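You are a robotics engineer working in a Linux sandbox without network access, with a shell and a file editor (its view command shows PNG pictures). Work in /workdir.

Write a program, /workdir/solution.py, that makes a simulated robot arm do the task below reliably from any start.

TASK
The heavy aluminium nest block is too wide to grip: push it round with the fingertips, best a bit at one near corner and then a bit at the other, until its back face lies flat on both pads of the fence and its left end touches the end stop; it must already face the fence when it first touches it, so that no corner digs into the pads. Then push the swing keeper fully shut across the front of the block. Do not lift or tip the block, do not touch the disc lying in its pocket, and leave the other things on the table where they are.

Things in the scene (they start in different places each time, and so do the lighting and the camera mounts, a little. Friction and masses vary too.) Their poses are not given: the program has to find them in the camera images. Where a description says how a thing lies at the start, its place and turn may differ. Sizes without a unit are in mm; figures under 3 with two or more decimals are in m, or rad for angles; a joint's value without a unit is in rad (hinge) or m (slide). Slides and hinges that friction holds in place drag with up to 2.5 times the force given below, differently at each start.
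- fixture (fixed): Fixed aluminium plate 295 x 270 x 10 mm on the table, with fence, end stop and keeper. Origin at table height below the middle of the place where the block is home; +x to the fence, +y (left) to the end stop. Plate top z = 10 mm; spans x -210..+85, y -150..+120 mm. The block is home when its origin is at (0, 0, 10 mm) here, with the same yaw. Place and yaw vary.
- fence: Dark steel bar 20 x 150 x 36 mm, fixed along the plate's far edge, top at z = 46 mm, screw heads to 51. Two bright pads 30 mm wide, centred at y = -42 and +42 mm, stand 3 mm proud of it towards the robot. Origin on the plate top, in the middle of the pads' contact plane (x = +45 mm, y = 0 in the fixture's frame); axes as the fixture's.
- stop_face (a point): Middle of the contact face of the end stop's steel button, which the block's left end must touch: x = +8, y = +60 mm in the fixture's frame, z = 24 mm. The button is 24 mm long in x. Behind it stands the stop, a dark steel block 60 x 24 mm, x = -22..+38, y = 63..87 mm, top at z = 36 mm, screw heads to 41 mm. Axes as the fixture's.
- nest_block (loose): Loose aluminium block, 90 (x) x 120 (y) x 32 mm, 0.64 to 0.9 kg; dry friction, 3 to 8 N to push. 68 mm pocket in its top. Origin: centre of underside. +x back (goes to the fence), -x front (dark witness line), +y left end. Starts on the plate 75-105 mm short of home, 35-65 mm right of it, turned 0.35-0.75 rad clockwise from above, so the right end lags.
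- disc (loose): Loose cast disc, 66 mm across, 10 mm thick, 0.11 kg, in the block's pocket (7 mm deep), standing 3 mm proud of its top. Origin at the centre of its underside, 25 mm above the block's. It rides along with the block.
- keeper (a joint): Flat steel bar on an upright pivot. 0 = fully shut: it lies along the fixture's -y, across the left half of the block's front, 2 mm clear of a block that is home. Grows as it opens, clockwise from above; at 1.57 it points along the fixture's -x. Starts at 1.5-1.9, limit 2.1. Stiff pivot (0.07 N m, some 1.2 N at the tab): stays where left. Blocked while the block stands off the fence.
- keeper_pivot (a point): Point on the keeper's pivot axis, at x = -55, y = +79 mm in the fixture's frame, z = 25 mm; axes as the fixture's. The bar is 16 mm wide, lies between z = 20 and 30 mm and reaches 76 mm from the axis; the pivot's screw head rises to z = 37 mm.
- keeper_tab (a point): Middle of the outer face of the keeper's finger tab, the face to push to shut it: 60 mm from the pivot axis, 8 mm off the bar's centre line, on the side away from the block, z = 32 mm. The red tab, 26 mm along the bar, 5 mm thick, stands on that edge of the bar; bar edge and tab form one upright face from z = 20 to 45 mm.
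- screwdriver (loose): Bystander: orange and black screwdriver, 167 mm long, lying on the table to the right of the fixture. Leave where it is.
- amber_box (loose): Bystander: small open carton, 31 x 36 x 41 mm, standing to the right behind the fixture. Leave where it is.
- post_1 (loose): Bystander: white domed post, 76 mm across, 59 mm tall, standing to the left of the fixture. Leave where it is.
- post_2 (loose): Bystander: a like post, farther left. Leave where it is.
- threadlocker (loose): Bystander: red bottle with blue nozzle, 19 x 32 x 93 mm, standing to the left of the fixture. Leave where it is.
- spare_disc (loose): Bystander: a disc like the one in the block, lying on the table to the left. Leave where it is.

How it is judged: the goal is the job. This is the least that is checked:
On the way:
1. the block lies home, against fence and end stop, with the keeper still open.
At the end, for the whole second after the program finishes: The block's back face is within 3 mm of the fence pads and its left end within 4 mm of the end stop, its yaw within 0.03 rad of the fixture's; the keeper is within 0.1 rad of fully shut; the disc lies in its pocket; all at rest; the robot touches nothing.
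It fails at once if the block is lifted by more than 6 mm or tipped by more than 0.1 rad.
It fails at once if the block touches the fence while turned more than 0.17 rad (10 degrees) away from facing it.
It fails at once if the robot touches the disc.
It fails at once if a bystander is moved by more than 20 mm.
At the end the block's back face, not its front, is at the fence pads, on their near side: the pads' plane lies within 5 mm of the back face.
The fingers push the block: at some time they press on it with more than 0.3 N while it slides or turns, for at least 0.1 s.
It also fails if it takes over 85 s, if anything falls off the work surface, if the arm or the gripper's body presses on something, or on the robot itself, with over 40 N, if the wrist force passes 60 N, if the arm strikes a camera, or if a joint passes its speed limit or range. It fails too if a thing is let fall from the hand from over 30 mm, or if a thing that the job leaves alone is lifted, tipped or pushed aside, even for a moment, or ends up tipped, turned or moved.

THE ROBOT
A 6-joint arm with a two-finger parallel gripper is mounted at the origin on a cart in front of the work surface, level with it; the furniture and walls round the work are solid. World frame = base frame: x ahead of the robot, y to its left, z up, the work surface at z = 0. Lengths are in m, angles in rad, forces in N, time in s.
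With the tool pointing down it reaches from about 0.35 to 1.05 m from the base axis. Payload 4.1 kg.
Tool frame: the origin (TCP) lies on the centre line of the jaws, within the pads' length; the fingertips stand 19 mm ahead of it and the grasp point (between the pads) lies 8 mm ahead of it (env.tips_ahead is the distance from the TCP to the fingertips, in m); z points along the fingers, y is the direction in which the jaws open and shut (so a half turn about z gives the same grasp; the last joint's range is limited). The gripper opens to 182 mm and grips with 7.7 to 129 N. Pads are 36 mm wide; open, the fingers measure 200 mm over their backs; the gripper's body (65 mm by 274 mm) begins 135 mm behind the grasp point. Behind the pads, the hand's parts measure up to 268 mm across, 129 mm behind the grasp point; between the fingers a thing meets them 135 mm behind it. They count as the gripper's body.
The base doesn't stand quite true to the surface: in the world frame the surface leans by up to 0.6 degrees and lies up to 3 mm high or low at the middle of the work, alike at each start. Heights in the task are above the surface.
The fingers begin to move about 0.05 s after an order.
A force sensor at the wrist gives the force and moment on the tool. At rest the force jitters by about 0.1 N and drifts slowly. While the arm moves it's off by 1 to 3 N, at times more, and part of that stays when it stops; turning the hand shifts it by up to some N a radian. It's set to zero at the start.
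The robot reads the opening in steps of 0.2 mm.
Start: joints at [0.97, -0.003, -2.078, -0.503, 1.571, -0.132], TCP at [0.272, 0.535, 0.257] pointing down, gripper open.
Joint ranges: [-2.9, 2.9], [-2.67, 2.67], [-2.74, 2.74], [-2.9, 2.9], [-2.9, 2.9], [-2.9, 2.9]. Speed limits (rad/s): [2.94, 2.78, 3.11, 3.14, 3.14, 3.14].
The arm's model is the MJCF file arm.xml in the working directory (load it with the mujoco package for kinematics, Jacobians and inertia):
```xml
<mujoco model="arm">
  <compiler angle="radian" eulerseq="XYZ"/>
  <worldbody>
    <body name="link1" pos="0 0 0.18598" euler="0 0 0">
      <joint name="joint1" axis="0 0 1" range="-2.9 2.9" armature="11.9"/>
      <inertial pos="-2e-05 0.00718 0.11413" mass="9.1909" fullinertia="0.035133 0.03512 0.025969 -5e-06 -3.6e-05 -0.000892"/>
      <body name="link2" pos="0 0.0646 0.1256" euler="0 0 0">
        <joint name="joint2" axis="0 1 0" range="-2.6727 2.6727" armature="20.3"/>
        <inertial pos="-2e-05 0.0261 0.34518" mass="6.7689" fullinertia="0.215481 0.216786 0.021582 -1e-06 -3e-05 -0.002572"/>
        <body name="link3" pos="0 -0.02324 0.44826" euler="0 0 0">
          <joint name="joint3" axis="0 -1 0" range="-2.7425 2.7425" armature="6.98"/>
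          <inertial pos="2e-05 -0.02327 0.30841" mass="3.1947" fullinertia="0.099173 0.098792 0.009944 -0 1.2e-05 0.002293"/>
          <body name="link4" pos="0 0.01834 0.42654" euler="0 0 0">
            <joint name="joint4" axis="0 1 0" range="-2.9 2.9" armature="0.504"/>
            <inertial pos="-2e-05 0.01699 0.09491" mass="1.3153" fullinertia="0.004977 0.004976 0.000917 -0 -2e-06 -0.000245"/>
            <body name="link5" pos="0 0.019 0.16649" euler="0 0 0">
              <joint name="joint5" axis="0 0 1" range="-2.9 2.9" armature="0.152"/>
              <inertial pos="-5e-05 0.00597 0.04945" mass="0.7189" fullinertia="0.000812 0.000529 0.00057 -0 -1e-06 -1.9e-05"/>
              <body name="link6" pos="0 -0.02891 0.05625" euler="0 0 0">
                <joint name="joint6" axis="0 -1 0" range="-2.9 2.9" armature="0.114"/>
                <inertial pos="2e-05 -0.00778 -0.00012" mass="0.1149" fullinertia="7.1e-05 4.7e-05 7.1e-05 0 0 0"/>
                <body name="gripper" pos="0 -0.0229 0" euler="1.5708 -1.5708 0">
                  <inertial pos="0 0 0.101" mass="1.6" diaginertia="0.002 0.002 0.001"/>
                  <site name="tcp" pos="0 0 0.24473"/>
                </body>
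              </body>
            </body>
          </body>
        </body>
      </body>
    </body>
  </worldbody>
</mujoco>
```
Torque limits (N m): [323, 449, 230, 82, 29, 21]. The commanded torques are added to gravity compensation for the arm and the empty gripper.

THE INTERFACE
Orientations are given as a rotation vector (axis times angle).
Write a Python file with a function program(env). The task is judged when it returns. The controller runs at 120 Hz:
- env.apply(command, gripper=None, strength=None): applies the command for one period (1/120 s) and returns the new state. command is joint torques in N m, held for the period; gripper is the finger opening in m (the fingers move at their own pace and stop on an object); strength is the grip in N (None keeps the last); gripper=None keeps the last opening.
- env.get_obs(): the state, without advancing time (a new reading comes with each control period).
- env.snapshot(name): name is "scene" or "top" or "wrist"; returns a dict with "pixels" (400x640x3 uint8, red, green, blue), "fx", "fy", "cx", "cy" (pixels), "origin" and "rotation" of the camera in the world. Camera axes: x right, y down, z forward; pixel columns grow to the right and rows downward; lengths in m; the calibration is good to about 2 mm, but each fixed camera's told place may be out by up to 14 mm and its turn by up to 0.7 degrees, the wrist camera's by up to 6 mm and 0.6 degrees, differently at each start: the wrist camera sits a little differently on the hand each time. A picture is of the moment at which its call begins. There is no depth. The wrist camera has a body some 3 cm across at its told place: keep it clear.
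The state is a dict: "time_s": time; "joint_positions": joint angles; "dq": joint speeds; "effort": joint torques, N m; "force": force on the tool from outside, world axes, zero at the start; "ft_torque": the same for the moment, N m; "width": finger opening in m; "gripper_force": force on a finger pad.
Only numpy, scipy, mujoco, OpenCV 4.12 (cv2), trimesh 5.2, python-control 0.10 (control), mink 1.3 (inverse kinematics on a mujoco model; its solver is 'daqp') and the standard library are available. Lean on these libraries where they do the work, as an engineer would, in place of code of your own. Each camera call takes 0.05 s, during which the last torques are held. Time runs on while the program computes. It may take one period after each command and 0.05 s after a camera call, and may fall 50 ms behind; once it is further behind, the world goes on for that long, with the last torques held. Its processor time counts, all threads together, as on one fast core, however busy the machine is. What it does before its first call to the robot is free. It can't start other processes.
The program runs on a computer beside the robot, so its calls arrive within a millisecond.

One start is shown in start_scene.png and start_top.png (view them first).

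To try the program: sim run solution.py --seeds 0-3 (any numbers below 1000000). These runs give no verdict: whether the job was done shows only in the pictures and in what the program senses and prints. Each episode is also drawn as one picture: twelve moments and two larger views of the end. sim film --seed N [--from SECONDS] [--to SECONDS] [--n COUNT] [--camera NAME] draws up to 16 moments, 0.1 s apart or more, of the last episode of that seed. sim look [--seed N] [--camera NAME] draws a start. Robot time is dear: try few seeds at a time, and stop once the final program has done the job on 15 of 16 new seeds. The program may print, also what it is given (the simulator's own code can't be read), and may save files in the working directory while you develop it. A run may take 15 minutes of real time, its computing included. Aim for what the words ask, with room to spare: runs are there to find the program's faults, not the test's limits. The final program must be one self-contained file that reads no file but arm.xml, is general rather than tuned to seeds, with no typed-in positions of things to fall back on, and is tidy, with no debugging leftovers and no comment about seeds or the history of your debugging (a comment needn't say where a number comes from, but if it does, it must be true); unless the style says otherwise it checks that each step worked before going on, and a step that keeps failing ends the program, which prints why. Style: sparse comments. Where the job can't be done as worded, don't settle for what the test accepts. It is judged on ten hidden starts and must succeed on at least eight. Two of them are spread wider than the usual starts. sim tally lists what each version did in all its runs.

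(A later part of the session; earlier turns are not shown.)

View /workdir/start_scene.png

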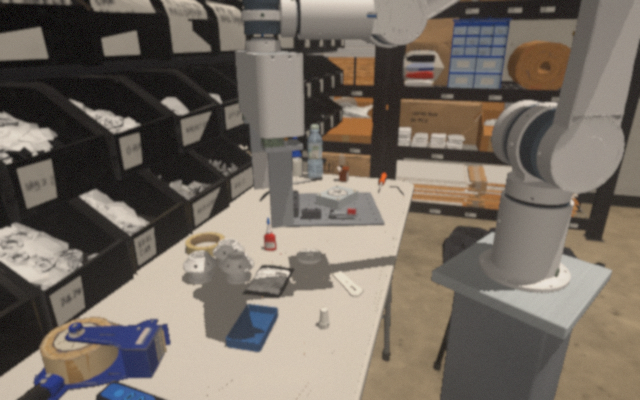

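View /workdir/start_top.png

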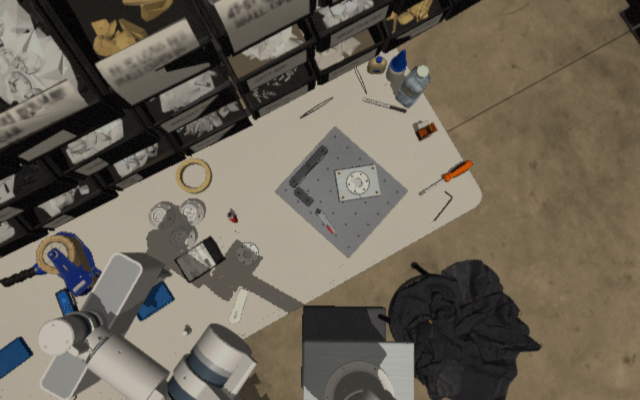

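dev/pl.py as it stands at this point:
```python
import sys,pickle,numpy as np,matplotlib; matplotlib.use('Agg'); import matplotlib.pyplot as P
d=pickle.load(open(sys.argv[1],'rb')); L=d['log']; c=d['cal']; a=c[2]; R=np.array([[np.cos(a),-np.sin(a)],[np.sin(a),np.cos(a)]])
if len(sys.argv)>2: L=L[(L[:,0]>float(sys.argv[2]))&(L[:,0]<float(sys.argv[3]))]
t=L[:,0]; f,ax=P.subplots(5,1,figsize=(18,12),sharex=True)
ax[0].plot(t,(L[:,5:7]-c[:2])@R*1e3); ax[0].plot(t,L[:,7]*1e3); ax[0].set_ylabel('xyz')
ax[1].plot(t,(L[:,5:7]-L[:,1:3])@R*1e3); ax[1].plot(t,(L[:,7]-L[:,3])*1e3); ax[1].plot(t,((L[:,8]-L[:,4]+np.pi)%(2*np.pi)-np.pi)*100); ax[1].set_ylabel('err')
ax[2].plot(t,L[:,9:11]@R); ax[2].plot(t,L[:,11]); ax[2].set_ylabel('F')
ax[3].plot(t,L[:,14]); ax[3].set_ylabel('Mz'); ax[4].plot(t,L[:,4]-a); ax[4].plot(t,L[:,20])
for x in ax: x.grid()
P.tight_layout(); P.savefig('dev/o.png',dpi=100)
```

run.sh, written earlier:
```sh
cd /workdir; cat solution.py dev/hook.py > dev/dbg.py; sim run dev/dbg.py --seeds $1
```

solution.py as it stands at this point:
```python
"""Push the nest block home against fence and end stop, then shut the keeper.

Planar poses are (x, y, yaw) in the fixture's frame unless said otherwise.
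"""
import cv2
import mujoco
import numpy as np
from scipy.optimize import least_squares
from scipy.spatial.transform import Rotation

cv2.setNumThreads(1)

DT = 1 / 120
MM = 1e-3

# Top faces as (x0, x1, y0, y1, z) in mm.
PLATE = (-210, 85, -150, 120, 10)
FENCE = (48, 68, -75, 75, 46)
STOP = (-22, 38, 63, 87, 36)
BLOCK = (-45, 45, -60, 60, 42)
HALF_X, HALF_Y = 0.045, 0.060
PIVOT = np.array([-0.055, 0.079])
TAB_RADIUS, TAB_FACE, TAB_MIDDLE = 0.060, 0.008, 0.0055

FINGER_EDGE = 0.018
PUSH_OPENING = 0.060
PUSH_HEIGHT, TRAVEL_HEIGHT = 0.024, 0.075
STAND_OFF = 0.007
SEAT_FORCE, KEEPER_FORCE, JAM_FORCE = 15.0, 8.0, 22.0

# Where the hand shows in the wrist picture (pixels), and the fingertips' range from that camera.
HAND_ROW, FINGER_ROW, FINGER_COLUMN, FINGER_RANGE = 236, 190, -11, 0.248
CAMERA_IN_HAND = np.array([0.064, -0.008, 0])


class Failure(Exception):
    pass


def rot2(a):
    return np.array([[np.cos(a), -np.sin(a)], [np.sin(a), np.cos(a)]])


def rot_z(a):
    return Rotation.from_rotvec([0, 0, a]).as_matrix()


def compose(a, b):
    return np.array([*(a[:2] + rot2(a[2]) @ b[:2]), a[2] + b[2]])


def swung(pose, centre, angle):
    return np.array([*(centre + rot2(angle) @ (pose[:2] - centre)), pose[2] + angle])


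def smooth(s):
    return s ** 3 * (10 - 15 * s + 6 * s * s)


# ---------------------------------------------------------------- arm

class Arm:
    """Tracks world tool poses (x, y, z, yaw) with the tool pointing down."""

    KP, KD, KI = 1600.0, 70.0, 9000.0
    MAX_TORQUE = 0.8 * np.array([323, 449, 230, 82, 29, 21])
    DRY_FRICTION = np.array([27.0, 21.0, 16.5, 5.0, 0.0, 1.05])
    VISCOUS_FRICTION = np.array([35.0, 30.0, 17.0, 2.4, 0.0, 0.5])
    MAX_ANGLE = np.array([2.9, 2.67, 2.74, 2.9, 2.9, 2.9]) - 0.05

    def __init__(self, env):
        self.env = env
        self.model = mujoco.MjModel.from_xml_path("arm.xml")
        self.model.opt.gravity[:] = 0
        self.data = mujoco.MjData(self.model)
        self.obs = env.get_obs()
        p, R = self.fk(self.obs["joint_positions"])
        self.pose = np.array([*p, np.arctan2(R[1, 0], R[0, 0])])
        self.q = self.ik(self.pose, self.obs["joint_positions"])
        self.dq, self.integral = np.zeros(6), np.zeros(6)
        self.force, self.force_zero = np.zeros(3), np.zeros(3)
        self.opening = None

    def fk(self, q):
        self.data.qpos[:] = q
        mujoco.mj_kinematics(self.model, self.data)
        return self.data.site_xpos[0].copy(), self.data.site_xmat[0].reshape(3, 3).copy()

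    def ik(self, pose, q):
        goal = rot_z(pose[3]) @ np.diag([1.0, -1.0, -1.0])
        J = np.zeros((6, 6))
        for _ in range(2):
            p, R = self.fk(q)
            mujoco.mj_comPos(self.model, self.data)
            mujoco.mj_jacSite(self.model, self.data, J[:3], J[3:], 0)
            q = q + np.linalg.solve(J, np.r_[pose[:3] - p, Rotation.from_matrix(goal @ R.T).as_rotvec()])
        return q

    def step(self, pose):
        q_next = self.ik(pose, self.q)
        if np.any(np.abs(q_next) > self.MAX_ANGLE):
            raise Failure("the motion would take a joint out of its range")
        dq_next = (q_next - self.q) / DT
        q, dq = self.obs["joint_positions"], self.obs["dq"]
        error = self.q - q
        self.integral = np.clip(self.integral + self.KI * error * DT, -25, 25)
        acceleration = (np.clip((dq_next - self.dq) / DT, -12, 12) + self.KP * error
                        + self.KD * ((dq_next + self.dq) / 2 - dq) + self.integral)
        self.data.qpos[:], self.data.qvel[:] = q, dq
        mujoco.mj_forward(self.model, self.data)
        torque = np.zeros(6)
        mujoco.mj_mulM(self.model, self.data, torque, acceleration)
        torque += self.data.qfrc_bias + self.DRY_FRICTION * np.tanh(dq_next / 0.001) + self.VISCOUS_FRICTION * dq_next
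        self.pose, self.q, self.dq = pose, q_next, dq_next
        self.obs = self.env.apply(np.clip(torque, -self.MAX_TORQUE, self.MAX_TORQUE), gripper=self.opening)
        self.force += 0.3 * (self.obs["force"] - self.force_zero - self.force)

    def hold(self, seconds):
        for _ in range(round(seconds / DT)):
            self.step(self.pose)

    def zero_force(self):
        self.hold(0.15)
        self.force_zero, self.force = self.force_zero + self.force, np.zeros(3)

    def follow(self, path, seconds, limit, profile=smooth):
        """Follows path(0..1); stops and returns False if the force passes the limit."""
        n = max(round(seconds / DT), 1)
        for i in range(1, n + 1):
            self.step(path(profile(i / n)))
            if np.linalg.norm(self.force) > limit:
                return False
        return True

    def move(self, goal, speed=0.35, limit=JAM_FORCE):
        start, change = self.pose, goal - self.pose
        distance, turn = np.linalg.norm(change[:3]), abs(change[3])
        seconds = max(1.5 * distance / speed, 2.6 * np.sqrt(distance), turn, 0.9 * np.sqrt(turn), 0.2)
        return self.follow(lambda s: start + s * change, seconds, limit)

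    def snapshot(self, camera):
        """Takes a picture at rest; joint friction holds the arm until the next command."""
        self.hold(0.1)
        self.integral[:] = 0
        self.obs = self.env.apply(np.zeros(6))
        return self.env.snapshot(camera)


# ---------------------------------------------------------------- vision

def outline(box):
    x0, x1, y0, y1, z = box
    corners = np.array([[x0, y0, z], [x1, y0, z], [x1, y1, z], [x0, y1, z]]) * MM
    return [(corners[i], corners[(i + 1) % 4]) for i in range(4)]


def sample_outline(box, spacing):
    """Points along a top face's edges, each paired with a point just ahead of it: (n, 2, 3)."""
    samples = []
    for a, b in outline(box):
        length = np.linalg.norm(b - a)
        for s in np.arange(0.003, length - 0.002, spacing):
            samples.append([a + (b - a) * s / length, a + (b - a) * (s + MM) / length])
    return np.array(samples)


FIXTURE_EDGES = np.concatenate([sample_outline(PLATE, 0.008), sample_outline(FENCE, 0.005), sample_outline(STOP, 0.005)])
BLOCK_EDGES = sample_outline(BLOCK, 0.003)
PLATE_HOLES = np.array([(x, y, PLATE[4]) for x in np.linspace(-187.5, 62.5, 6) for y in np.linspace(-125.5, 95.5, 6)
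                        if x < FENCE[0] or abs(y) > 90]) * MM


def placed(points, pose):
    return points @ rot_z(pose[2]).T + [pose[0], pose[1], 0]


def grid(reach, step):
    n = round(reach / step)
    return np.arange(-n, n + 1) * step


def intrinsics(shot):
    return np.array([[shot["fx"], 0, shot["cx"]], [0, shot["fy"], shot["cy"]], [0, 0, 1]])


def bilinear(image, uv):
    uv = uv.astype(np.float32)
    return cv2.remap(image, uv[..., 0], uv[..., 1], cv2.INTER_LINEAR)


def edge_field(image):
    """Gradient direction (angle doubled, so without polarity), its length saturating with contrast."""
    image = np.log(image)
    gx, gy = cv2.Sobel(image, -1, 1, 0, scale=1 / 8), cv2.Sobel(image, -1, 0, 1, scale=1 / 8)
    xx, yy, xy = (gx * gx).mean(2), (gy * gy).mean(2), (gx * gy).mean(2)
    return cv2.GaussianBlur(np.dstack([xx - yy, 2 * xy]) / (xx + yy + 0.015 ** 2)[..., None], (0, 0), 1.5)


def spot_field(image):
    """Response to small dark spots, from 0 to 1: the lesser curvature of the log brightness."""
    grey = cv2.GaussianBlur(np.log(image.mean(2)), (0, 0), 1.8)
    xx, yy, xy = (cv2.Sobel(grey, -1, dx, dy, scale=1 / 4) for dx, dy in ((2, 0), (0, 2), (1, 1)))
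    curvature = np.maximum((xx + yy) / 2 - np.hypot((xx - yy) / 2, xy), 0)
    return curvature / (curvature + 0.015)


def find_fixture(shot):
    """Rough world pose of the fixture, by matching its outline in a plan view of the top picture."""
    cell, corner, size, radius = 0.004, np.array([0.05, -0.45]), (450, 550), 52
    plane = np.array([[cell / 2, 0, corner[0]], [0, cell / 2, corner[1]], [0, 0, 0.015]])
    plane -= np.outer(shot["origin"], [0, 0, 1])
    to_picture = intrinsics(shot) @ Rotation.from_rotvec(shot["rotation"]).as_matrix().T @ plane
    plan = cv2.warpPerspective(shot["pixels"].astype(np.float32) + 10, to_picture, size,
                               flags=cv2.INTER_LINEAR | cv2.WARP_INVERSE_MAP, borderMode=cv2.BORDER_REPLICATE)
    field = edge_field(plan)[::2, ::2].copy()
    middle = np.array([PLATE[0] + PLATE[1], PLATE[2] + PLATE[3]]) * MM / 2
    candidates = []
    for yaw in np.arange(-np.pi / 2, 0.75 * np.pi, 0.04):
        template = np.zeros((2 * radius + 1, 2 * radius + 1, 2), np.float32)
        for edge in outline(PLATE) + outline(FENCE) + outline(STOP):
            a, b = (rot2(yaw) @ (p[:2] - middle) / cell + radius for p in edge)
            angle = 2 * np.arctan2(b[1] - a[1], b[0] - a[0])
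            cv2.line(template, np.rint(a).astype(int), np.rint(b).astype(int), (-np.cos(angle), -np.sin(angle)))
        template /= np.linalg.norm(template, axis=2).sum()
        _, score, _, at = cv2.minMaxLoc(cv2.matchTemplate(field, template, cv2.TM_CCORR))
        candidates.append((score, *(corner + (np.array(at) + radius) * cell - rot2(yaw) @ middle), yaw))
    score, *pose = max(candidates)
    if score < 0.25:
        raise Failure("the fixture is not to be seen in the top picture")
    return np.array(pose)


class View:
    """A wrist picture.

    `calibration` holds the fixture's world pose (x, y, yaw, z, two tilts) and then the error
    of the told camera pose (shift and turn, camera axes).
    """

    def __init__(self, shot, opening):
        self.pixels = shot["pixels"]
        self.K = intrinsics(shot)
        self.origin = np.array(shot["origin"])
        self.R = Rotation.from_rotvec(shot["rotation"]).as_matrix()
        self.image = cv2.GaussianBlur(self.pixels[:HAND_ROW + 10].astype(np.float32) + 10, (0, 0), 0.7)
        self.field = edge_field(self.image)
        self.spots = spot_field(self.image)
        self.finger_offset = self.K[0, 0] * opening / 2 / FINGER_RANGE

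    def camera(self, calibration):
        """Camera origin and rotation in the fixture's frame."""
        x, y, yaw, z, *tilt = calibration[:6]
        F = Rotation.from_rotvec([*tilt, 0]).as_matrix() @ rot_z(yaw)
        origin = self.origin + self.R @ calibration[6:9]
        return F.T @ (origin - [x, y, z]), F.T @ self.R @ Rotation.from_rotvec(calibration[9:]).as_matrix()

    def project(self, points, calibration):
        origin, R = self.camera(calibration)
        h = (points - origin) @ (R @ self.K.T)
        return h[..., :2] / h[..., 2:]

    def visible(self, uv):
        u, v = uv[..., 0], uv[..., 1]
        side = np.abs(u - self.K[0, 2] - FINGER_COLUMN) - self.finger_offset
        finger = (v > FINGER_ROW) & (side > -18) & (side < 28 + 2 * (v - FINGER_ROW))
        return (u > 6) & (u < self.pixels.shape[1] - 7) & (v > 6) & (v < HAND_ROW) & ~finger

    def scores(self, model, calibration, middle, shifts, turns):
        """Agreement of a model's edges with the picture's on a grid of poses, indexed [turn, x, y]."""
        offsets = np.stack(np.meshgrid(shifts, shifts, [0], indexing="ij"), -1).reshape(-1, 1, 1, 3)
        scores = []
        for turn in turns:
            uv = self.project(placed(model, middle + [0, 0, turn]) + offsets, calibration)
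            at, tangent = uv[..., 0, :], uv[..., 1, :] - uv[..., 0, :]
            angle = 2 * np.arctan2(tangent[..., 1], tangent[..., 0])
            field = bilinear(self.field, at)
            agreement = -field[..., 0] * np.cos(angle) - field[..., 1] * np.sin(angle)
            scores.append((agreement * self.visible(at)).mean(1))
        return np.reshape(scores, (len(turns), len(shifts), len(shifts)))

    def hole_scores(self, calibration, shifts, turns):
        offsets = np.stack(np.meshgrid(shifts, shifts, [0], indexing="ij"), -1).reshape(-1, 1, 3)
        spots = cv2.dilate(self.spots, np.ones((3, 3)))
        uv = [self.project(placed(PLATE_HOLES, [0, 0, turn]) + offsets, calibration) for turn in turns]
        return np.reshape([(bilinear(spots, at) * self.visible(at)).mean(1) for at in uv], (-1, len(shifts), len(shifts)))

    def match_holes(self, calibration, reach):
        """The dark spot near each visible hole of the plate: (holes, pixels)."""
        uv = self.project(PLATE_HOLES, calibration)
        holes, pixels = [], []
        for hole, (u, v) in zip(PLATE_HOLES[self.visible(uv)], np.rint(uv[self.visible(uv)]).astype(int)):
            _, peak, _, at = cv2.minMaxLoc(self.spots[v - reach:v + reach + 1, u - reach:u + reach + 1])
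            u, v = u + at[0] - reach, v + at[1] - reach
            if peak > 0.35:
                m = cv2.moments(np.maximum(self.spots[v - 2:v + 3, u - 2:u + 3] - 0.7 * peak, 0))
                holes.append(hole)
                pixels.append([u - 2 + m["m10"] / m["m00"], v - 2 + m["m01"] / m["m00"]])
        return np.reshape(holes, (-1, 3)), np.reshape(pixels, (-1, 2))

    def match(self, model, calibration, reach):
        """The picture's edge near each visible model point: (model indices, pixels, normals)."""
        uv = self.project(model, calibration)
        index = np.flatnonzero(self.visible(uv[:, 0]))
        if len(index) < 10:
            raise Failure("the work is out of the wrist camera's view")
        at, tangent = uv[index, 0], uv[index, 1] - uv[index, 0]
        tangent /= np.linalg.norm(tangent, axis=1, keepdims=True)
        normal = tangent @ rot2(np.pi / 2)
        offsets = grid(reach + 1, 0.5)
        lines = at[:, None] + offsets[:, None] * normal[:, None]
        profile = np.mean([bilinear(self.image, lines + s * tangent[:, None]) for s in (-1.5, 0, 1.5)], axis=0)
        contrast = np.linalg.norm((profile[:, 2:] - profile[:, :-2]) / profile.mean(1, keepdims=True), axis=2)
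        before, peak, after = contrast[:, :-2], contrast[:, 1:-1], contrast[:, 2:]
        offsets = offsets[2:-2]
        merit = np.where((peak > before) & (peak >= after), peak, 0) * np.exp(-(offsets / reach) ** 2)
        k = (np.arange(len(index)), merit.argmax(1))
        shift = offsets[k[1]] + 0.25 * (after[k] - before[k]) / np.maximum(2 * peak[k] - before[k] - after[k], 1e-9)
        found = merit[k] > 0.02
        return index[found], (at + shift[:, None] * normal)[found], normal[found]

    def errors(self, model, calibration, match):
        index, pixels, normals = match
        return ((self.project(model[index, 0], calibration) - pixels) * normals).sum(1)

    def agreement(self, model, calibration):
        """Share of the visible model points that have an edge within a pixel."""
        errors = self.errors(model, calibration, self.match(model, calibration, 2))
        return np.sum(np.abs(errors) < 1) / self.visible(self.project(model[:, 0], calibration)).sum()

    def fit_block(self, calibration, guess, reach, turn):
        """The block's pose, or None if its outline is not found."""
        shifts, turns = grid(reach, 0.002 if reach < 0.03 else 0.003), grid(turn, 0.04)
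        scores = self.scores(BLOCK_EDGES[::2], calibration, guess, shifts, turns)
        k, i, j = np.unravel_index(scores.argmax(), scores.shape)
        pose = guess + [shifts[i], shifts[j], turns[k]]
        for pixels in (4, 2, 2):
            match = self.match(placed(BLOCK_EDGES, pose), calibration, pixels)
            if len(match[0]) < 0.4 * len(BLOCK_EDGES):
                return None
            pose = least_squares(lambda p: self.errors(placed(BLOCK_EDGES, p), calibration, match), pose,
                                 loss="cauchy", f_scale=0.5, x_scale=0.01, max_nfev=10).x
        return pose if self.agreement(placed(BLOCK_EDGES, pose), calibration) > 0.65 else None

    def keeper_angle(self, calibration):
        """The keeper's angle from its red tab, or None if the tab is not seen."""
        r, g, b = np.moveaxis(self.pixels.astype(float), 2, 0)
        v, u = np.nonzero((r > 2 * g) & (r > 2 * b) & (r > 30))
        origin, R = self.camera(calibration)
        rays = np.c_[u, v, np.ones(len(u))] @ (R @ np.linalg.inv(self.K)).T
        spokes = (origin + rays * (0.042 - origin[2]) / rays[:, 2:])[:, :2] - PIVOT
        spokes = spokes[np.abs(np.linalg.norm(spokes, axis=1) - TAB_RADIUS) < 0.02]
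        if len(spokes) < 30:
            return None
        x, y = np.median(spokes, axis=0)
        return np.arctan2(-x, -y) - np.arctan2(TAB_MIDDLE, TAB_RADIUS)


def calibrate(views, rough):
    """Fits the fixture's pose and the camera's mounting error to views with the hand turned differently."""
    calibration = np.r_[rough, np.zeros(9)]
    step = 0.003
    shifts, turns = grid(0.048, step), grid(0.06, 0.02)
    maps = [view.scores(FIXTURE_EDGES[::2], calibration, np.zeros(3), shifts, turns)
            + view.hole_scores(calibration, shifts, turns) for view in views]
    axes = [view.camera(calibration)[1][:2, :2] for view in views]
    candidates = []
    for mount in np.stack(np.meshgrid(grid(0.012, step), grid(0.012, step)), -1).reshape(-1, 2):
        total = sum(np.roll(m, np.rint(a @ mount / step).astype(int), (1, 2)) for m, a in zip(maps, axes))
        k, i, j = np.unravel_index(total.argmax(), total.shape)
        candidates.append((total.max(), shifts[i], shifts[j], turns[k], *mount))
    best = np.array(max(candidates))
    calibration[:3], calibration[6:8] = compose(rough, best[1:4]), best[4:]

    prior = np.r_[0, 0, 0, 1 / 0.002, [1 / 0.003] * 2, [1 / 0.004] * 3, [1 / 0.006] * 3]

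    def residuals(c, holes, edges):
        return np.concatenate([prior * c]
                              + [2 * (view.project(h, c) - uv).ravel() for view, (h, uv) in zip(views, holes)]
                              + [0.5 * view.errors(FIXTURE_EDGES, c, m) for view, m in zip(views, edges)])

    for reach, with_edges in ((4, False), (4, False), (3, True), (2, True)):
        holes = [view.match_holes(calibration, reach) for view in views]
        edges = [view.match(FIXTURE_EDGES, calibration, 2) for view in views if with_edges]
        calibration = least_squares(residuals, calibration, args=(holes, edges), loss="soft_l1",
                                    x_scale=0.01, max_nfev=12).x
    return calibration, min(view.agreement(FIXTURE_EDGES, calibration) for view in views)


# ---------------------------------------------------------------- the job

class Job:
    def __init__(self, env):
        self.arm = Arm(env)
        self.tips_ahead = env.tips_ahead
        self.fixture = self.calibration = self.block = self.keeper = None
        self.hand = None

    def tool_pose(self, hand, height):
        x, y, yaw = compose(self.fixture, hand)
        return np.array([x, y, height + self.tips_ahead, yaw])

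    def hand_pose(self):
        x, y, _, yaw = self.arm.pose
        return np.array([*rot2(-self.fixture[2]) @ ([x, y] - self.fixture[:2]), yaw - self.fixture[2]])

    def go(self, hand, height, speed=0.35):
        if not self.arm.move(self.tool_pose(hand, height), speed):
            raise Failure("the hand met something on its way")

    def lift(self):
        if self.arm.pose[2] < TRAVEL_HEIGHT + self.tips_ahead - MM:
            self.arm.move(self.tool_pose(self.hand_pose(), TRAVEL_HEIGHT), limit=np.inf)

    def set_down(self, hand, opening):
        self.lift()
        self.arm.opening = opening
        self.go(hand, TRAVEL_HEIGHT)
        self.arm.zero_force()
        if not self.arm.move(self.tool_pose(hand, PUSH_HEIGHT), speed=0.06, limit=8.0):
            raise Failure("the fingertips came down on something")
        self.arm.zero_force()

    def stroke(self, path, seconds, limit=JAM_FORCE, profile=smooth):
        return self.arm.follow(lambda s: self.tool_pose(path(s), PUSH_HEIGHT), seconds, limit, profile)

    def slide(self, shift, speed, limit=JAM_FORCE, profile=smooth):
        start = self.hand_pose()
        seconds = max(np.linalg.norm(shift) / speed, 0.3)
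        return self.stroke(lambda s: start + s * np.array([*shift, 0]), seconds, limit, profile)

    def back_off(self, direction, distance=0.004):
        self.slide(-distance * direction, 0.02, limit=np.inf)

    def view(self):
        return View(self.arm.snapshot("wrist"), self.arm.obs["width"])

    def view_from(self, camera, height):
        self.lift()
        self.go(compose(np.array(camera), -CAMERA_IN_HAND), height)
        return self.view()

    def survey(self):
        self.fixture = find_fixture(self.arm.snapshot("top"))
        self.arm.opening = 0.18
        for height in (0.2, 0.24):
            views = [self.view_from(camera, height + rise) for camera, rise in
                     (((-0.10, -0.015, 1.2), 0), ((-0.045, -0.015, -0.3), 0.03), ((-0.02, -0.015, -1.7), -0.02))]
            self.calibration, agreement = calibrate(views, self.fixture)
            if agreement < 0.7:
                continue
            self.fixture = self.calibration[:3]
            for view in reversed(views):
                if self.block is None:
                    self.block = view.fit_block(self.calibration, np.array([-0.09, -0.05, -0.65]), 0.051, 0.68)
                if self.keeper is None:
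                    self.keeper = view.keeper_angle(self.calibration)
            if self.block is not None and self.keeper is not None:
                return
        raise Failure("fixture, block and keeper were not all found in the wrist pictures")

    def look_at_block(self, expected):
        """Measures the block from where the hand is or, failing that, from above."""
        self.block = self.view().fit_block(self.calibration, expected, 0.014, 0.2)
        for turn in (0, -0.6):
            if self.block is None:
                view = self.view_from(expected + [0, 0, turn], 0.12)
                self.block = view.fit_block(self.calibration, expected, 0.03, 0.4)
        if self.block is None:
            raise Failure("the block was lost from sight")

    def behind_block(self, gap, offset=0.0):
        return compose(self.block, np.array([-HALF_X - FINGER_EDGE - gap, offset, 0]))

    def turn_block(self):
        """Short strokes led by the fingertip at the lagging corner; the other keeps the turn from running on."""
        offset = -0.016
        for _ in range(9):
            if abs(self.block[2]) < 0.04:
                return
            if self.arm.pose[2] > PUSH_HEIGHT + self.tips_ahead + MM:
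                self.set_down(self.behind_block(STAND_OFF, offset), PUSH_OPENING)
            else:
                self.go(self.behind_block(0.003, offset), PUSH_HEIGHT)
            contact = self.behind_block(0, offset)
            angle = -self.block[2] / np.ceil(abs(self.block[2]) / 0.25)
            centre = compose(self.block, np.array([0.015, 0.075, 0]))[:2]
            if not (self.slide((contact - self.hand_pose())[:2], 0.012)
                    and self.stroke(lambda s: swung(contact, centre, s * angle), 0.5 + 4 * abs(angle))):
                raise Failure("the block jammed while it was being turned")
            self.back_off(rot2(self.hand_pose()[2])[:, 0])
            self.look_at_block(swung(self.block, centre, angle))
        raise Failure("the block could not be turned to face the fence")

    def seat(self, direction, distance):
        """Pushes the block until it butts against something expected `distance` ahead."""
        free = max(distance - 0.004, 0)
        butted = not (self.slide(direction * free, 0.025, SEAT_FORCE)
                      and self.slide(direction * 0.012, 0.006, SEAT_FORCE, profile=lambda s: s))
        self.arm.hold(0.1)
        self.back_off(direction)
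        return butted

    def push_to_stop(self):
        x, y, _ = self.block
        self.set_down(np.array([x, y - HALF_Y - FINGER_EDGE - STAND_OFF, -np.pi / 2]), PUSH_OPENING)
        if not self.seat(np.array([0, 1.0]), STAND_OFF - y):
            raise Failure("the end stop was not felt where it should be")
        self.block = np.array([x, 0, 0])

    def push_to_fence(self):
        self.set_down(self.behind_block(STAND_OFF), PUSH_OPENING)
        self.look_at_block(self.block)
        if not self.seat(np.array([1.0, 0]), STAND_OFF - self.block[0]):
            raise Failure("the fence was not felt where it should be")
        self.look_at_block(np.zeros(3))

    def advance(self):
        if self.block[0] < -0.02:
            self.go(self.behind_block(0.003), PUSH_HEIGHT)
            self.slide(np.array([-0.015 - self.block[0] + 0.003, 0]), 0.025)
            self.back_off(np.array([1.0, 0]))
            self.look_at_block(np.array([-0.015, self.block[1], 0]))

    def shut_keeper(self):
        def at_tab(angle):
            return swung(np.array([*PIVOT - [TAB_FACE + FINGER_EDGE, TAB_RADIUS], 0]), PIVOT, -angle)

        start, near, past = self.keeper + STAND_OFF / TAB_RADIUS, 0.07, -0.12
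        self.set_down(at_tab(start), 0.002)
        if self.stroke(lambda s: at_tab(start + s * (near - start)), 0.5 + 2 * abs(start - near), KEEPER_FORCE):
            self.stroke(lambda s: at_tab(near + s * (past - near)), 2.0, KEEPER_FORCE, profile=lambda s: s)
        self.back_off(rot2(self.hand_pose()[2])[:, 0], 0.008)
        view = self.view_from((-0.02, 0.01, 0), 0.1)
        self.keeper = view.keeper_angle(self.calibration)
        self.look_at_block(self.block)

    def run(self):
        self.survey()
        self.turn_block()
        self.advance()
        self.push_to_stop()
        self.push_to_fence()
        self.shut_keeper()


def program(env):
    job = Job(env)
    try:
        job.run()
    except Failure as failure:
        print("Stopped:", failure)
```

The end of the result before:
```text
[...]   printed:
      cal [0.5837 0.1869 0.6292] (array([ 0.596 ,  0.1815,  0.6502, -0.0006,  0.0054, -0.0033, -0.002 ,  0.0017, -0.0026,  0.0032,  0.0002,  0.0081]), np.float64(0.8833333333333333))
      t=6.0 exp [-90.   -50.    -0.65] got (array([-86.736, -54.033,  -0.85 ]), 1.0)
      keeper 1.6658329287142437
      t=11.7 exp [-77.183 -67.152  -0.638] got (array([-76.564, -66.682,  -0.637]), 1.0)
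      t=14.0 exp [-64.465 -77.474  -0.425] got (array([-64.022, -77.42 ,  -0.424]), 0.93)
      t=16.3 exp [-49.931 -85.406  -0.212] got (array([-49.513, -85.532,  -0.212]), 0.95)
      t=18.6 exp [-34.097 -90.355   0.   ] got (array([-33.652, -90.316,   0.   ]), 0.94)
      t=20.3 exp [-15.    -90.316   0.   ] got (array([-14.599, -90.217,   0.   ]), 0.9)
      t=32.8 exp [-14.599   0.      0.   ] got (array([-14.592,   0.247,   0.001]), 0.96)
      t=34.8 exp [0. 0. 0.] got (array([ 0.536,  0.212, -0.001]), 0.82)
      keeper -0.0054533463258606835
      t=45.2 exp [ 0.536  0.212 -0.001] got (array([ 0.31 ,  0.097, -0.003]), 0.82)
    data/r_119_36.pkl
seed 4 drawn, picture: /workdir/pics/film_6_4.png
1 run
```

```bash
cd /workdir; python dev/pl.py data/r_119_36.pkl
```

View /workdir/dev/o.png

View /workdir/pics/film_6_4.png

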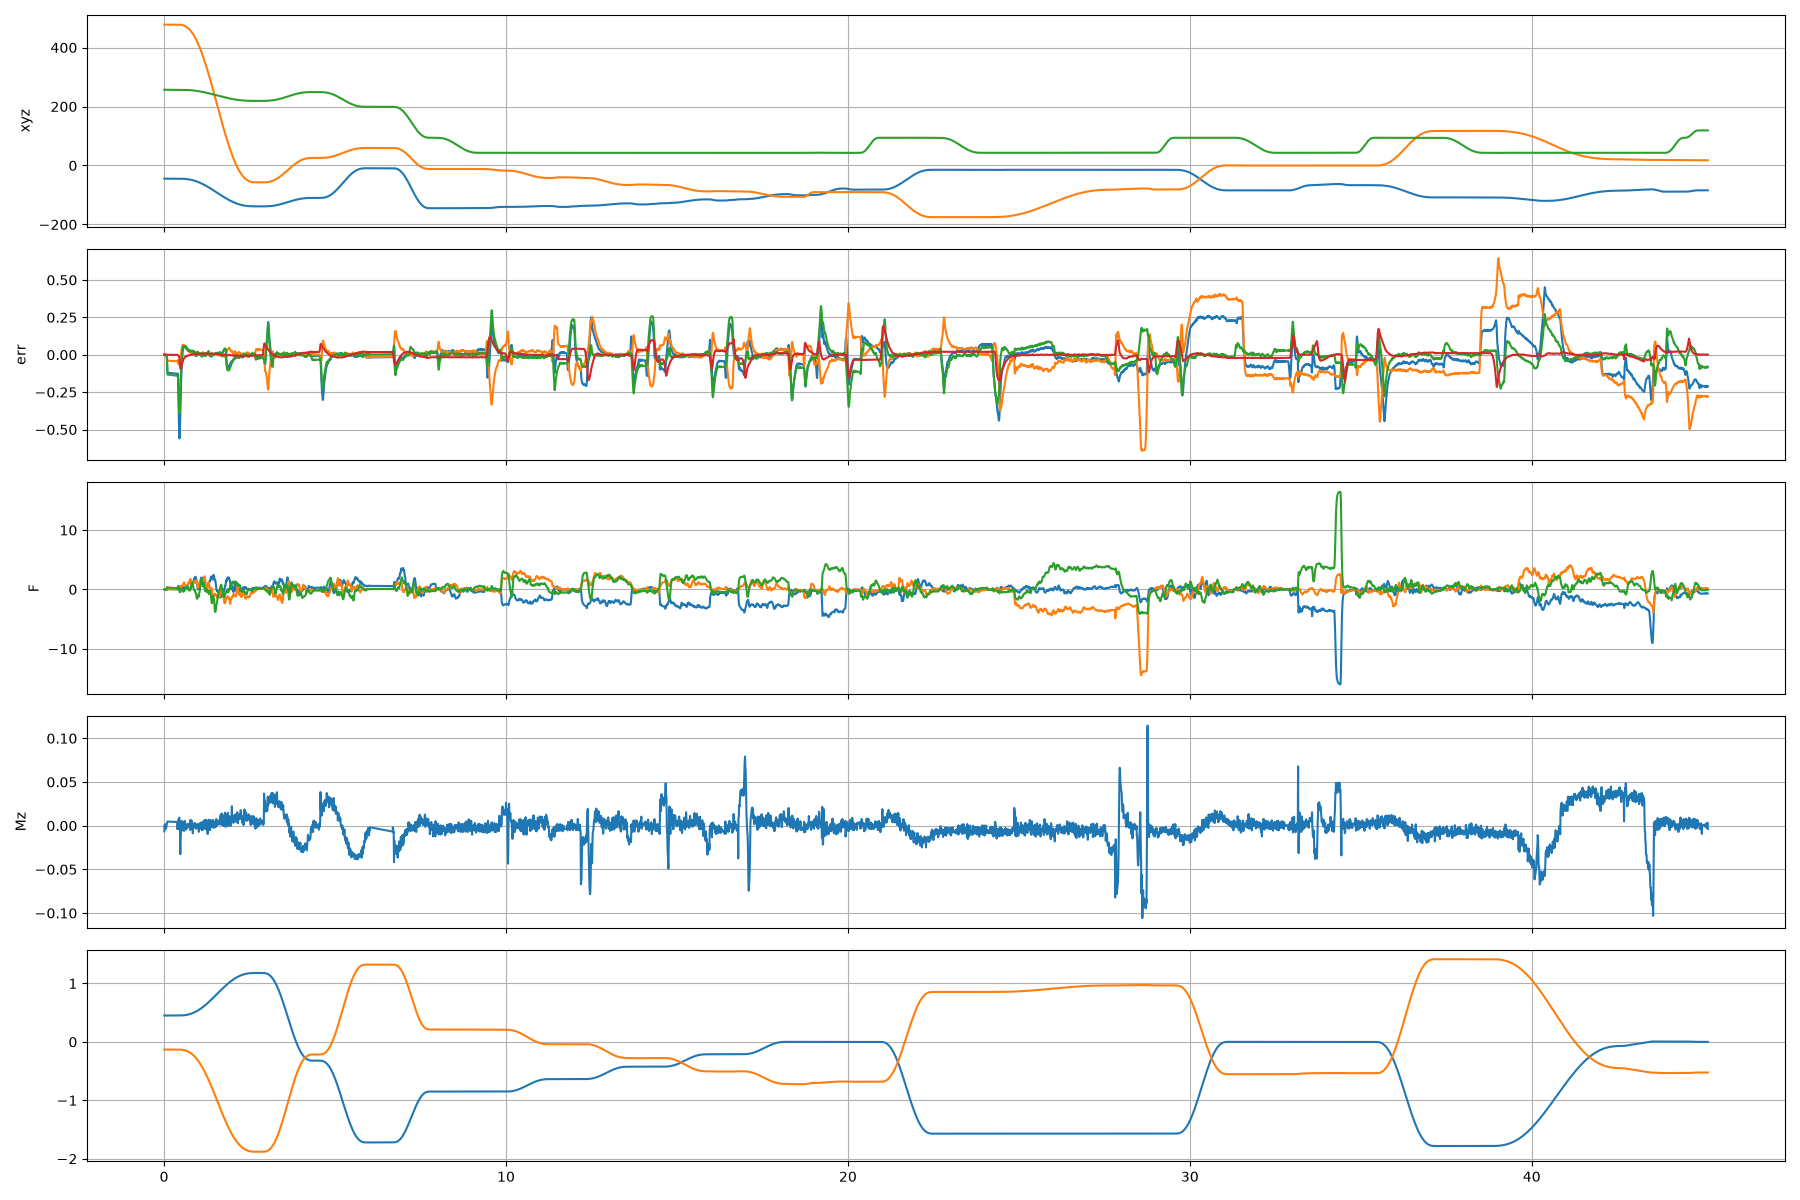

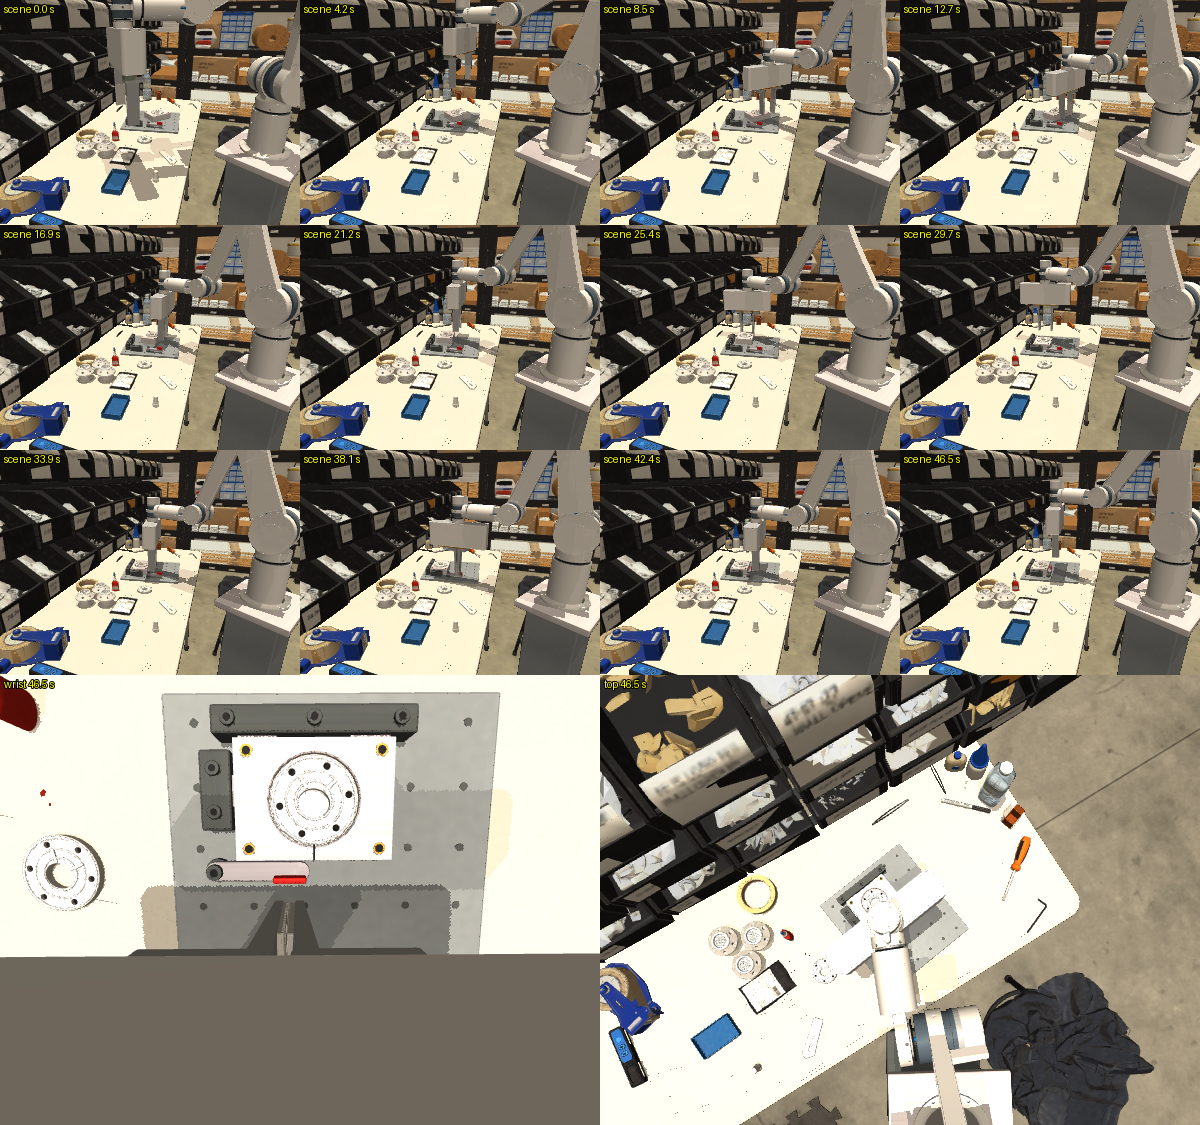

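```bash
cd /workdir; python - <<'E'
s=open('solution.py').read()
s=s.replace('''PUSH_HEIGHT, TRAVEL_HEIGHT = 0.024, 0.075
STAND_OFF = 0.007
SEAT_FORCE, KEEPER_FORCE, JAM_FORCE = 15.0, 8.0, 22.0
''','''PUSH_HEIGHT, TRAVEL_HEIGHT = 0.028, 0.075
STAND_OFF, BACK_OFF = 0.006, 0.004
LEAD_OFFSET = 0.016  # puts one fingertip near a corner, the other just past the middle
STAGING_X = -0.012  # clear of the fence, yet abreast of the whole stop button
SEAT_FORCE, KEEPER_FORCE, JAM_FORCE = 15.0, 9.0, 28.0
SQUARE, HOME_GAP, HOME_YAW, SHUT = 0.05, 0.0015, 0.015, 0.04
''')
s=s.replace('''    def follow(self, path, seconds, limit, profile=smooth):
        """Follows path(0..1); stops and returns False if the force passes the limit."""
        n = max(round(seconds / DT), 1)
        for i in range(1, n + 1):
            self.step(path(profile(i / n)))
            if np.linalg.norm(self.force) > limit:
                return False
        return True

    def move(self, goal, speed=0.35, limit=JAM_FORCE):
        start, change''','''    def move(self, goal, speed=0.35, limit=15.0):
        """Moves in a straight line; stops and returns False if the force passes the limit."""
        start, change''')
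s=s.replace('''        return self.follow(lambda s: start + s * change, seconds, limit)
''','''        for s in smooth(ticks(seconds)):
            self.step(start + s * change)
            if np.linalg.norm(self.force) > limit:
                return False
        return True
''')
s=s.replace('''

# ---------------------------------------------------------------- arm''','''

def ticks(seconds):
    return np.linspace(0, 1, round(seconds / DT) + 1)[1:]


# ---------------------------------------------------------------- arm''')
s=s.replace("(r > 2 * g) & (r > 2 * b) & (r > 30)","(r > 1.8 * g) & (r > 1.8 * b) & (r > 25)")
s=s[:s.index('class Job:')]+'''class Job:
    def __init__(self, env):
        self.arm = Arm(env)
        self.tips_ahead = env.tips_ahead
        self.fixture = self.calibration = self.block = self.keeper = None

    def tool_pose(self, hand, height):
        x, y, yaw = compose(self.fixture, hand)
        return np.array([x, y, height + self.tips_ahead, yaw])

    def hand(self):
        x, y, _, yaw = self.arm.pose
        return np.array([*rot2(-self.fixture[2]) @ ([x, y] - self.fixture[:2]), yaw - self.fixture[2]])

    def height(self):
        return self.arm.pose[2] - self.tips_ahead

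    def behind_block(self, gap, offset=0.0):
        return compose(self.block, np.array([-HALF_X - FINGER_EDGE - gap, offset, 0]))

    def go(self, hand, height):
        if not self.arm.move(self.tool_pose(hand, height)):
            raise Failure("the hand met something on its way")

    def lift(self):
        if self.height() < TRAVEL_HEIGHT - MM:
            self.arm.move(self.arm.pose + [0, 0, TRAVEL_HEIGHT - self.height(), 0], limit=np.inf)

    def hover(self, hand, opening):
        self.lift()
        self.arm.opening = opening
        self.go(hand, TRAVEL_HEIGHT)

    def set_down(self, hand, opening):
        self.hover(hand, opening)
        self.arm.zero_force()
        if not self.arm.move(self.tool_pose(hand, PUSH_HEIGHT), speed=0.05, limit=8.0):
            raise Failure("the fingertips came down on something")
        self.arm.zero_force()

    def stroke(self, poses, limit=JAM_FORCE):
        """Runs the hand through one pose per period; returns False if the level force passes the limit.

        The height gives way to the vertical force, so that fingertip friction neither lifts
        the block nor clamps it to the plate.
        """
        height = self.height()
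        for hand in poses:
            upward = self.arm.force[2]
            height += DT * 0.0005 * np.clip(upward - np.clip(upward, -1, 1), -4, 4)
            height = np.clip(height, PUSH_HEIGHT - 0.002, PUSH_HEIGHT + 0.002)
            self.arm.step(self.tool_pose(hand, height))
            if np.linalg.norm(self.arm.force[:2]) > limit:
                return False
        return True

    def slide(self, shift, speed, limit=JAM_FORCE, steady=False):
        s = ticks(max(np.linalg.norm(shift) / speed, 0.3))
        return self.stroke(self.hand() + np.outer(s if steady else smooth(s), [*shift, 0]), limit)

    def swing(self, centre, angle, seconds, limit=JAM_FORCE, steady=False):
        start, s = self.hand(), ticks(seconds)
        return self.stroke((swung(start, centre, a) for a in angle * (s if steady else smooth(s))), limit)

    def back_off(self, heading, distance=BACK_OFF):
        self.slide(rot2(heading) @ [-distance, 0], 0.02, limit=np.inf)

    def view(self):
        return View(self.arm.snapshot("wrist"), self.arm.obs["width"])

    def view_from(self, camera, height):
        self.lift()
        self.go(compose(np.array(camera), -CAMERA_IN_HAND), height)
        return self.view()

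    def survey(self):
        self.fixture = find_fixture(self.arm.snapshot("top"))
        stations = (((-0.11, -0.015, 1.1), 0.20), ((-0.045, -0.015, -0.3), 0.23), ((-0.01, -0.015, -1.7), 0.18))
        for rise in (0, 0.04):
            views = [self.view_from(camera, height + rise) for camera, height in stations]
            self.calibration, agreement = calibrate(views, self.fixture)
            if agreement < 0.6:
                continue
            self.fixture = self.calibration[:3]
            self.block = first(v.fit_block(self.calibration, *BLOCK_SEARCH) for v in views[::-1])
            self.keeper = first(v.keeper_angle(self.calibration) for v in views[::-1])
            if self.block is not None and self.keeper is not None:
                return
        raise Failure("fixture, block and keeper were not all found in the wrist pictures")

    def look_at_block(self, expected):
        """Measures the block from where the hand is or, failing that, from above."""
        self.block = self.view().fit_block(self.calibration, expected, 0.012, 0.16)
        for turn in (0, -0.8):
            if self.block is None:
                view = self.view_from(expected + [0, 0, turn], 0.12)
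                self.block = view.fit_block(self.calibration, expected, 0.045, 0.4)
        if self.block is None:
            raise Failure("the block was lost from sight")

    def touch_front(self, offset):
        if self.height() > PUSH_HEIGHT + 0.005:
            self.set_down(self.behind_block(STAND_OFF, offset), PUSH_OPENING)
        else:
            self.go(self.behind_block(BACK_OFF, offset), PUSH_HEIGHT)
        return self.slide((self.behind_block(0, offset) - self.hand())[:2], 0.012)

    def turn_block(self):
        """Short strokes led by the fingertip at the lagging corner; the other keeps the turn from running on."""
        for _ in range(9):
            x, _, yaw = self.block
            if abs(yaw) < SQUARE:
                return
            side = -np.sign(yaw)
            angle = -yaw / np.ceil(abs(yaw) / 0.25)
            radius = np.clip((STAGING_X - 0.006 - x) / abs(np.sin(yaw)), 0.035, 0.055)
            centre = compose(self.block, np.array([0.043 - radius, side * radius, 0]))[:2]
            expected = swung(self.block, centre, angle)
            if abs(yaw) > 0.12 and fence_gap(expected) < 0.003:
                raise Failure("there is no room to turn the block before it meets the fence")
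            if not (self.touch_front(-side * LEAD_OFFSET) and self.swing(centre, angle, 0.5 + 4 * abs(angle))):
                raise Failure("the block jammed while it was being turned")
            self.back_off(self.hand()[2])
            self.look_at_block(expected)
        raise Failure("the block could not be turned to face the fence")

    def advance_block(self):
        """Brings the block near the fence, edging left to keep the next push over the plate."""
        x, y, _ = self.block
        if x > STAGING_X - 0.004:
            return
        shift = np.array([STAGING_X - x, np.clip(-0.015 - y, 0, 0.4 * (STAGING_X - x))])
        if not (self.touch_front(-LEAD_OFFSET) and self.slide(shift, 0.025)):
            raise Failure("the block jammed on its way to the fence")
        self.back_off(self.hand()[2])
        self.look_at_block(self.block + [*shift, 0])

    def seat(self, heading, distance):
        """Pushes the block `distance` and a little more; returns whether it was felt to butt."""
        direction = rot2(heading)[:, 0]
        ran_free = (self.slide(direction * max(distance - 0.004, 0), 0.025, SEAT_FORCE)
                    and self.slide(direction * 0.009, 0.005, SEAT_FORCE, steady=True))
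        self.back_off(heading, STAND_OFF)
        return not ran_free

    def push_to_stop(self):
        x, y, _ = self.block
        self.set_down(np.array([x, y - HALF_Y - FINGER_EDGE - STAND_OFF, -np.pi / 2]), PUSH_OPENING)
        felt = self.seat(np.pi / 2, STAND_OFF - y)
        self.block = np.array([x, self.hand()[1] + HALF_Y + FINGER_EDGE + STAND_OFF, 0])
        self.hover(self.behind_block(STAND_OFF), PUSH_OPENING)
        self.look_at_block(self.block)
        return felt and abs(self.block[1]) < HOME_GAP

    def push_to_fence(self):
        x, y, _ = self.block
        gap = STAND_OFF + HALF_Y * abs(self.block[2])
        self.set_down(np.array([x - HALF_X - FINGER_EDGE - gap, y, 0]), PUSH_OPENING)
        felt = self.seat(0, gap - x)
        self.look_at_block(self.hand() + [HALF_X + FINGER_EDGE + STAND_OFF, 0, 0])
        return felt

    def block_is_home(self):
        return np.all(np.abs(self.block) < [HOME_GAP, HOME_GAP, HOME_YAW])

    def bring_block_home(self):
        for _ in range(3):
            self.turn_block()
            self.advance_block()
            if abs(self.block[2]) < 2 * SQUARE and self.push_to_stop() and self.push_to_fence() and self.block_is_home():
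                return
        raise Failure(f"the block would not seat; it lies at {np.round(self.block, 4)} from home")

    def shut_keeper(self):
        at_shut_tab = np.array([*PIVOT - [TAB_FACE + FINGER_EDGE, TAB_RADIUS], 0])
        nearly = 0.06
        for _ in range(3):
            start = self.keeper + STAND_OFF / TAB_RADIUS
            self.set_down(swung(at_shut_tab, PIVOT, -start), 0.002)
            if self.swing(PIVOT, start - nearly, 0.5 + 2 * start, KEEPER_FORCE):
                self.swing(PIVOT, 2.5 * nearly, 1.8, KEEPER_FORCE, steady=True)
            self.back_off(self.hand()[2], STAND_OFF)
            self.keeper = first(self.view_from((-0.03, 0.02, turn), 0.11).keeper_angle(self.calibration)
                                for turn in (0, -0.8))
            if self.keeper is None:
                raise Failure("the keeper's tab was lost from sight")
            if self.keeper < SHUT:
                return
        raise Failure(f"the keeper would not shut; it stands at {self.keeper:.2f} rad")

    def run(self):
        self.survey()
        self.bring_block_home()
        self.shut_keeper()
        self.look_at_block(self.block)
        if not self.block_is_home():
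            raise Failure(f"the block moved to {np.round(self.block, 4)} from home as the keeper shut")


def program(env):
    job = Job(env)
    try:
        job.run()
        x, y, yaw = job.block
        print(f"Done: block {x / MM:.1f}, {y / MM:.1f} mm and {yaw:.3f} rad from home, keeper at {job.keeper:.3f} rad")
    except Failure as failure:
        print("Stopped:", failure)
        job.arm.hold(0.2)
        job.lift()
    job.arm.hold(0.2)
'''
s=s.replace('''class Job:''','''def first(results):
    return next((result for result in results if result is not None), None)


def fence_gap(block):
    x, _, yaw = block
    return HALF_X - (x + HALF_X * np.cos(yaw) + HALF_Y * abs(np.sin(yaw)))


class Job:''')
s=s.replace('''TAB_RADIUS, TAB''','''BLOCK_SEARCH = (np.array([-0.09, -0.05, -0.65]), 0.051, 0.68)  # middle, reach and turn of the region searched
TAB_RADIUS, TAB''',1)
open('solution.py','w').write(s)
E
python - <<'E'
import sys; sys.path.insert(0,'/workdir')
import os; os.chdir('/workdir')
from solution import *
class E:
    def get_obs(s): return dict(joint_positions=np.array([0.97,-0.003,-2.078,-0.503,1.571,-0.132]))
a=Arm(E())
for r in (.45,.4,.35,.32):
    q=a.q
    for s in np.linspace(0,1,50): q=a.ik(a.pose+s*(np.array([r,0,.047,0])-a.pose),q)
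    print(r,q.round(2))
E
sh dev/run.sh 6,11,1
```

```text
0.45 [-0.18  0.21 -2.63 -1.27  1.57 -0.18]
0.4 [-0.2   0.13 -2.75 -1.31  1.57 -0.2 ]
0.35 [-0.23  0.05 -2.86 -1.35  1.57 -0.23]
0.32 [-0.25 -0.01 -2.93 -1.35  1.57 -0.25]
seed 6: ran (46.82 s, 1.14 s of it while the program computed)
  peaks (forces smoothed over 0.04 s; joint_speed as a share of its limit): {'wrist_N': 17.07, 'joint_speed': 0.67}
  printed:
      cal [0.6535 0.0595 0.7492] (array([ 0.6537,  0.0633,  0.7241,  0.0008,  0.0018, -0.0038, -0.0042, -0.0015,  0.0035,  0.0034,  0.0024,  0.0051]), np.float64(0.9127906976744186))
      t=6.8 exp [-90.   -50.    -0.65] got (array([-75.432, -46.315,  -0.788]), 1.0)
      keeper 1.4920466605421483
      t=12.5 exp [-65.583 -51.378  -0.591] got (array([-64.834, -50.832,  -0.592]), 1.0)
      t=14.8 exp [-54.166 -53.886  -0.395] got (array([-53.792, -54.044,  -0.396]), 1.0)
      t=17.0 exp [-42.693 -54.961  -0.198] got (array([-42.61 , -55.291,  -0.2  ]), 0.99)
      t=19.3 exp [-31.462 -54.003   0.   ] got (array([-31.122, -53.839,  -0.002]), 0.92)
      t=21.1 exp [-12.    -46.191  -0.002] got (array([-11.71 , -45.993,  -0.001]), 0.78)
      t=30.5 exp [-11.71    0.958   0.   ] got (array([-12.163,   0.191,  -0.001]), 0.96)
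      t=34.4 exp [0.708 0.191 0.   ] got None
      t=35.6 exp [0.708 0.191 0.   ] got (array([0.023, 0.104, 0.002]), 0.8)
      keeper 0.001415538584613213
      t=45.3 exp [0.023 0.104 0.002] got (array([-0.11 , -0.11 , -0.003]), 0.72)
    Done: block -0.1, -0.1 mm and -0.003 rad from home, keeper at 0.001 rad
    data/r_130_12.pkl
seed 11: ran (48.23 s, 1.37 s of it while the program computed)
  peaks (forces smoothed over 0.04 s; joint_speed as a share of its limit): {'wrist_N': 16.89, 'joint_speed': 0.66}
  printed:
      cal [0.6297 0.1125 0.6692] (array([ 0.6478,  0.1113,  0.6368, -0.0004,  0.001 , -0.0016, -0.0029, -0.0044, -0.0024,  0.0026, -0.0078, -0.0001]), np.float64(0.8181818181818182))
      t=6.4 exp [-90.   -50.    -0.65] got (array([-100.871,  -37.31 ,   -0.869]), 1.0)
      keeper 1.7578816145109515
      t=12.5 exp [-90.438 -43.64   -0.652] got (array([-89.948, -43.162,  -0.654]), 1.0)
      t=14.9 exp [-78.364 -47.13   -0.436] got (array([-78.326, -47.294,  -0.438]), 1.0)
      t=17.2 exp [-66.098 -48.692  -0.219] got (array([-65.971, -48.667,  -0.221]), 1.0)
      t=19.6 exp [-53.61  -47.375   0.   ] got (array([-53.52 , -47.452,  -0.002]), 1.0)
      t=22.4 exp [-12.    -30.844  -0.002] got (array([-11.844, -30.728,  -0.004]), 0.89)
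      t=31.1 exp [-11.844   1.167   0.   ] got (array([-11.982,   0.318,  -0.002]), 0.96)
      t=35.0 exp [0.5   0.318 0.   ] got None
      t=36.3 exp [0.5   0.318 0.   ] got (array([-0.463,  0.18 , -0.001]), 0.91)
      keeper -0.004944711972562563
      t=46.7 exp [-0.463  0.18  -0.001] got (array([-0.274,  0.026, -0.001]), 0.84)
    Done: block -0.3, 0.0 mm and -0.001 rad from home, keeper at -0.005 rad
    data/r_129_22.pkl
seed 1: ran (46.48 s, 1.1 s of it while the program computed)
  peaks (forces smoothed over 0.04 s; joint_speed as a share of its limit): {'wrist_N': 16.22, 'joint_speed': 0.66}
  printed:
      cal [0.6109 0.2354 0.8692] (array([ 0.6225,  0.2157,  0.8655,  0.0004,  0.0043, -0.0046,  0.0014, -0.0027,  0.0013,  0.0038,  0.0018,  0.0073]), np.float64(0.8453038674033149))
      t=6.1 exp [-90.   -50.    -0.65] got (array([-95.716, -52.556,  -0.757]), 1.0)
      keeper 1.623396096033758
      t=12.0 exp [-86.13  -57.154  -0.567] got (array([-85.457, -56.701,  -0.569]), 1.0)
      t=14.2 exp [-75.155 -59.433  -0.379] got (array([-74.847, -59.609,  -0.383]), 1.0)
      t=16.5 exp [-64.111 -60.388  -0.192] got (array([-63.908, -60.451,  -0.193]), 1.0)
      t=18.7 exp [-53.124 -59.17    0.   ] got (array([-52.915, -59.141,  -0.004]), 1.0)
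      t=21.5 exp [-12.    -42.775  -0.004] got (array([-11.776, -42.754,  -0.005]), 1.0)
      t=30.7 exp [-11.776   1.      0.   ] got (array([-12.079,   0.454,  -0.002]), 0.98)
      t=34.5 exp [0.542 0.454 0.   ] got (array([ 0.166,  0.617, -0.001]), 0.8)
      keeper -0.004621408206082617
      t=44.9 exp [ 0.166  0.617 -0.001] got (array([ 0.483,  0.164, -0.009]), 0.82)
    Done: block 0.5, 0.2 mm and -0.009 rad from home, keeper at -0.005 rad
    data/r_124_43.pkl
seed 1 drawn, picture: /workdir/pics/film_9_1.png
seed 6 drawn, picture: /workdir/pics/film_9_6.png
seed 11 drawn, picture: /workdir/pics/film_9_11.png
3 run
```

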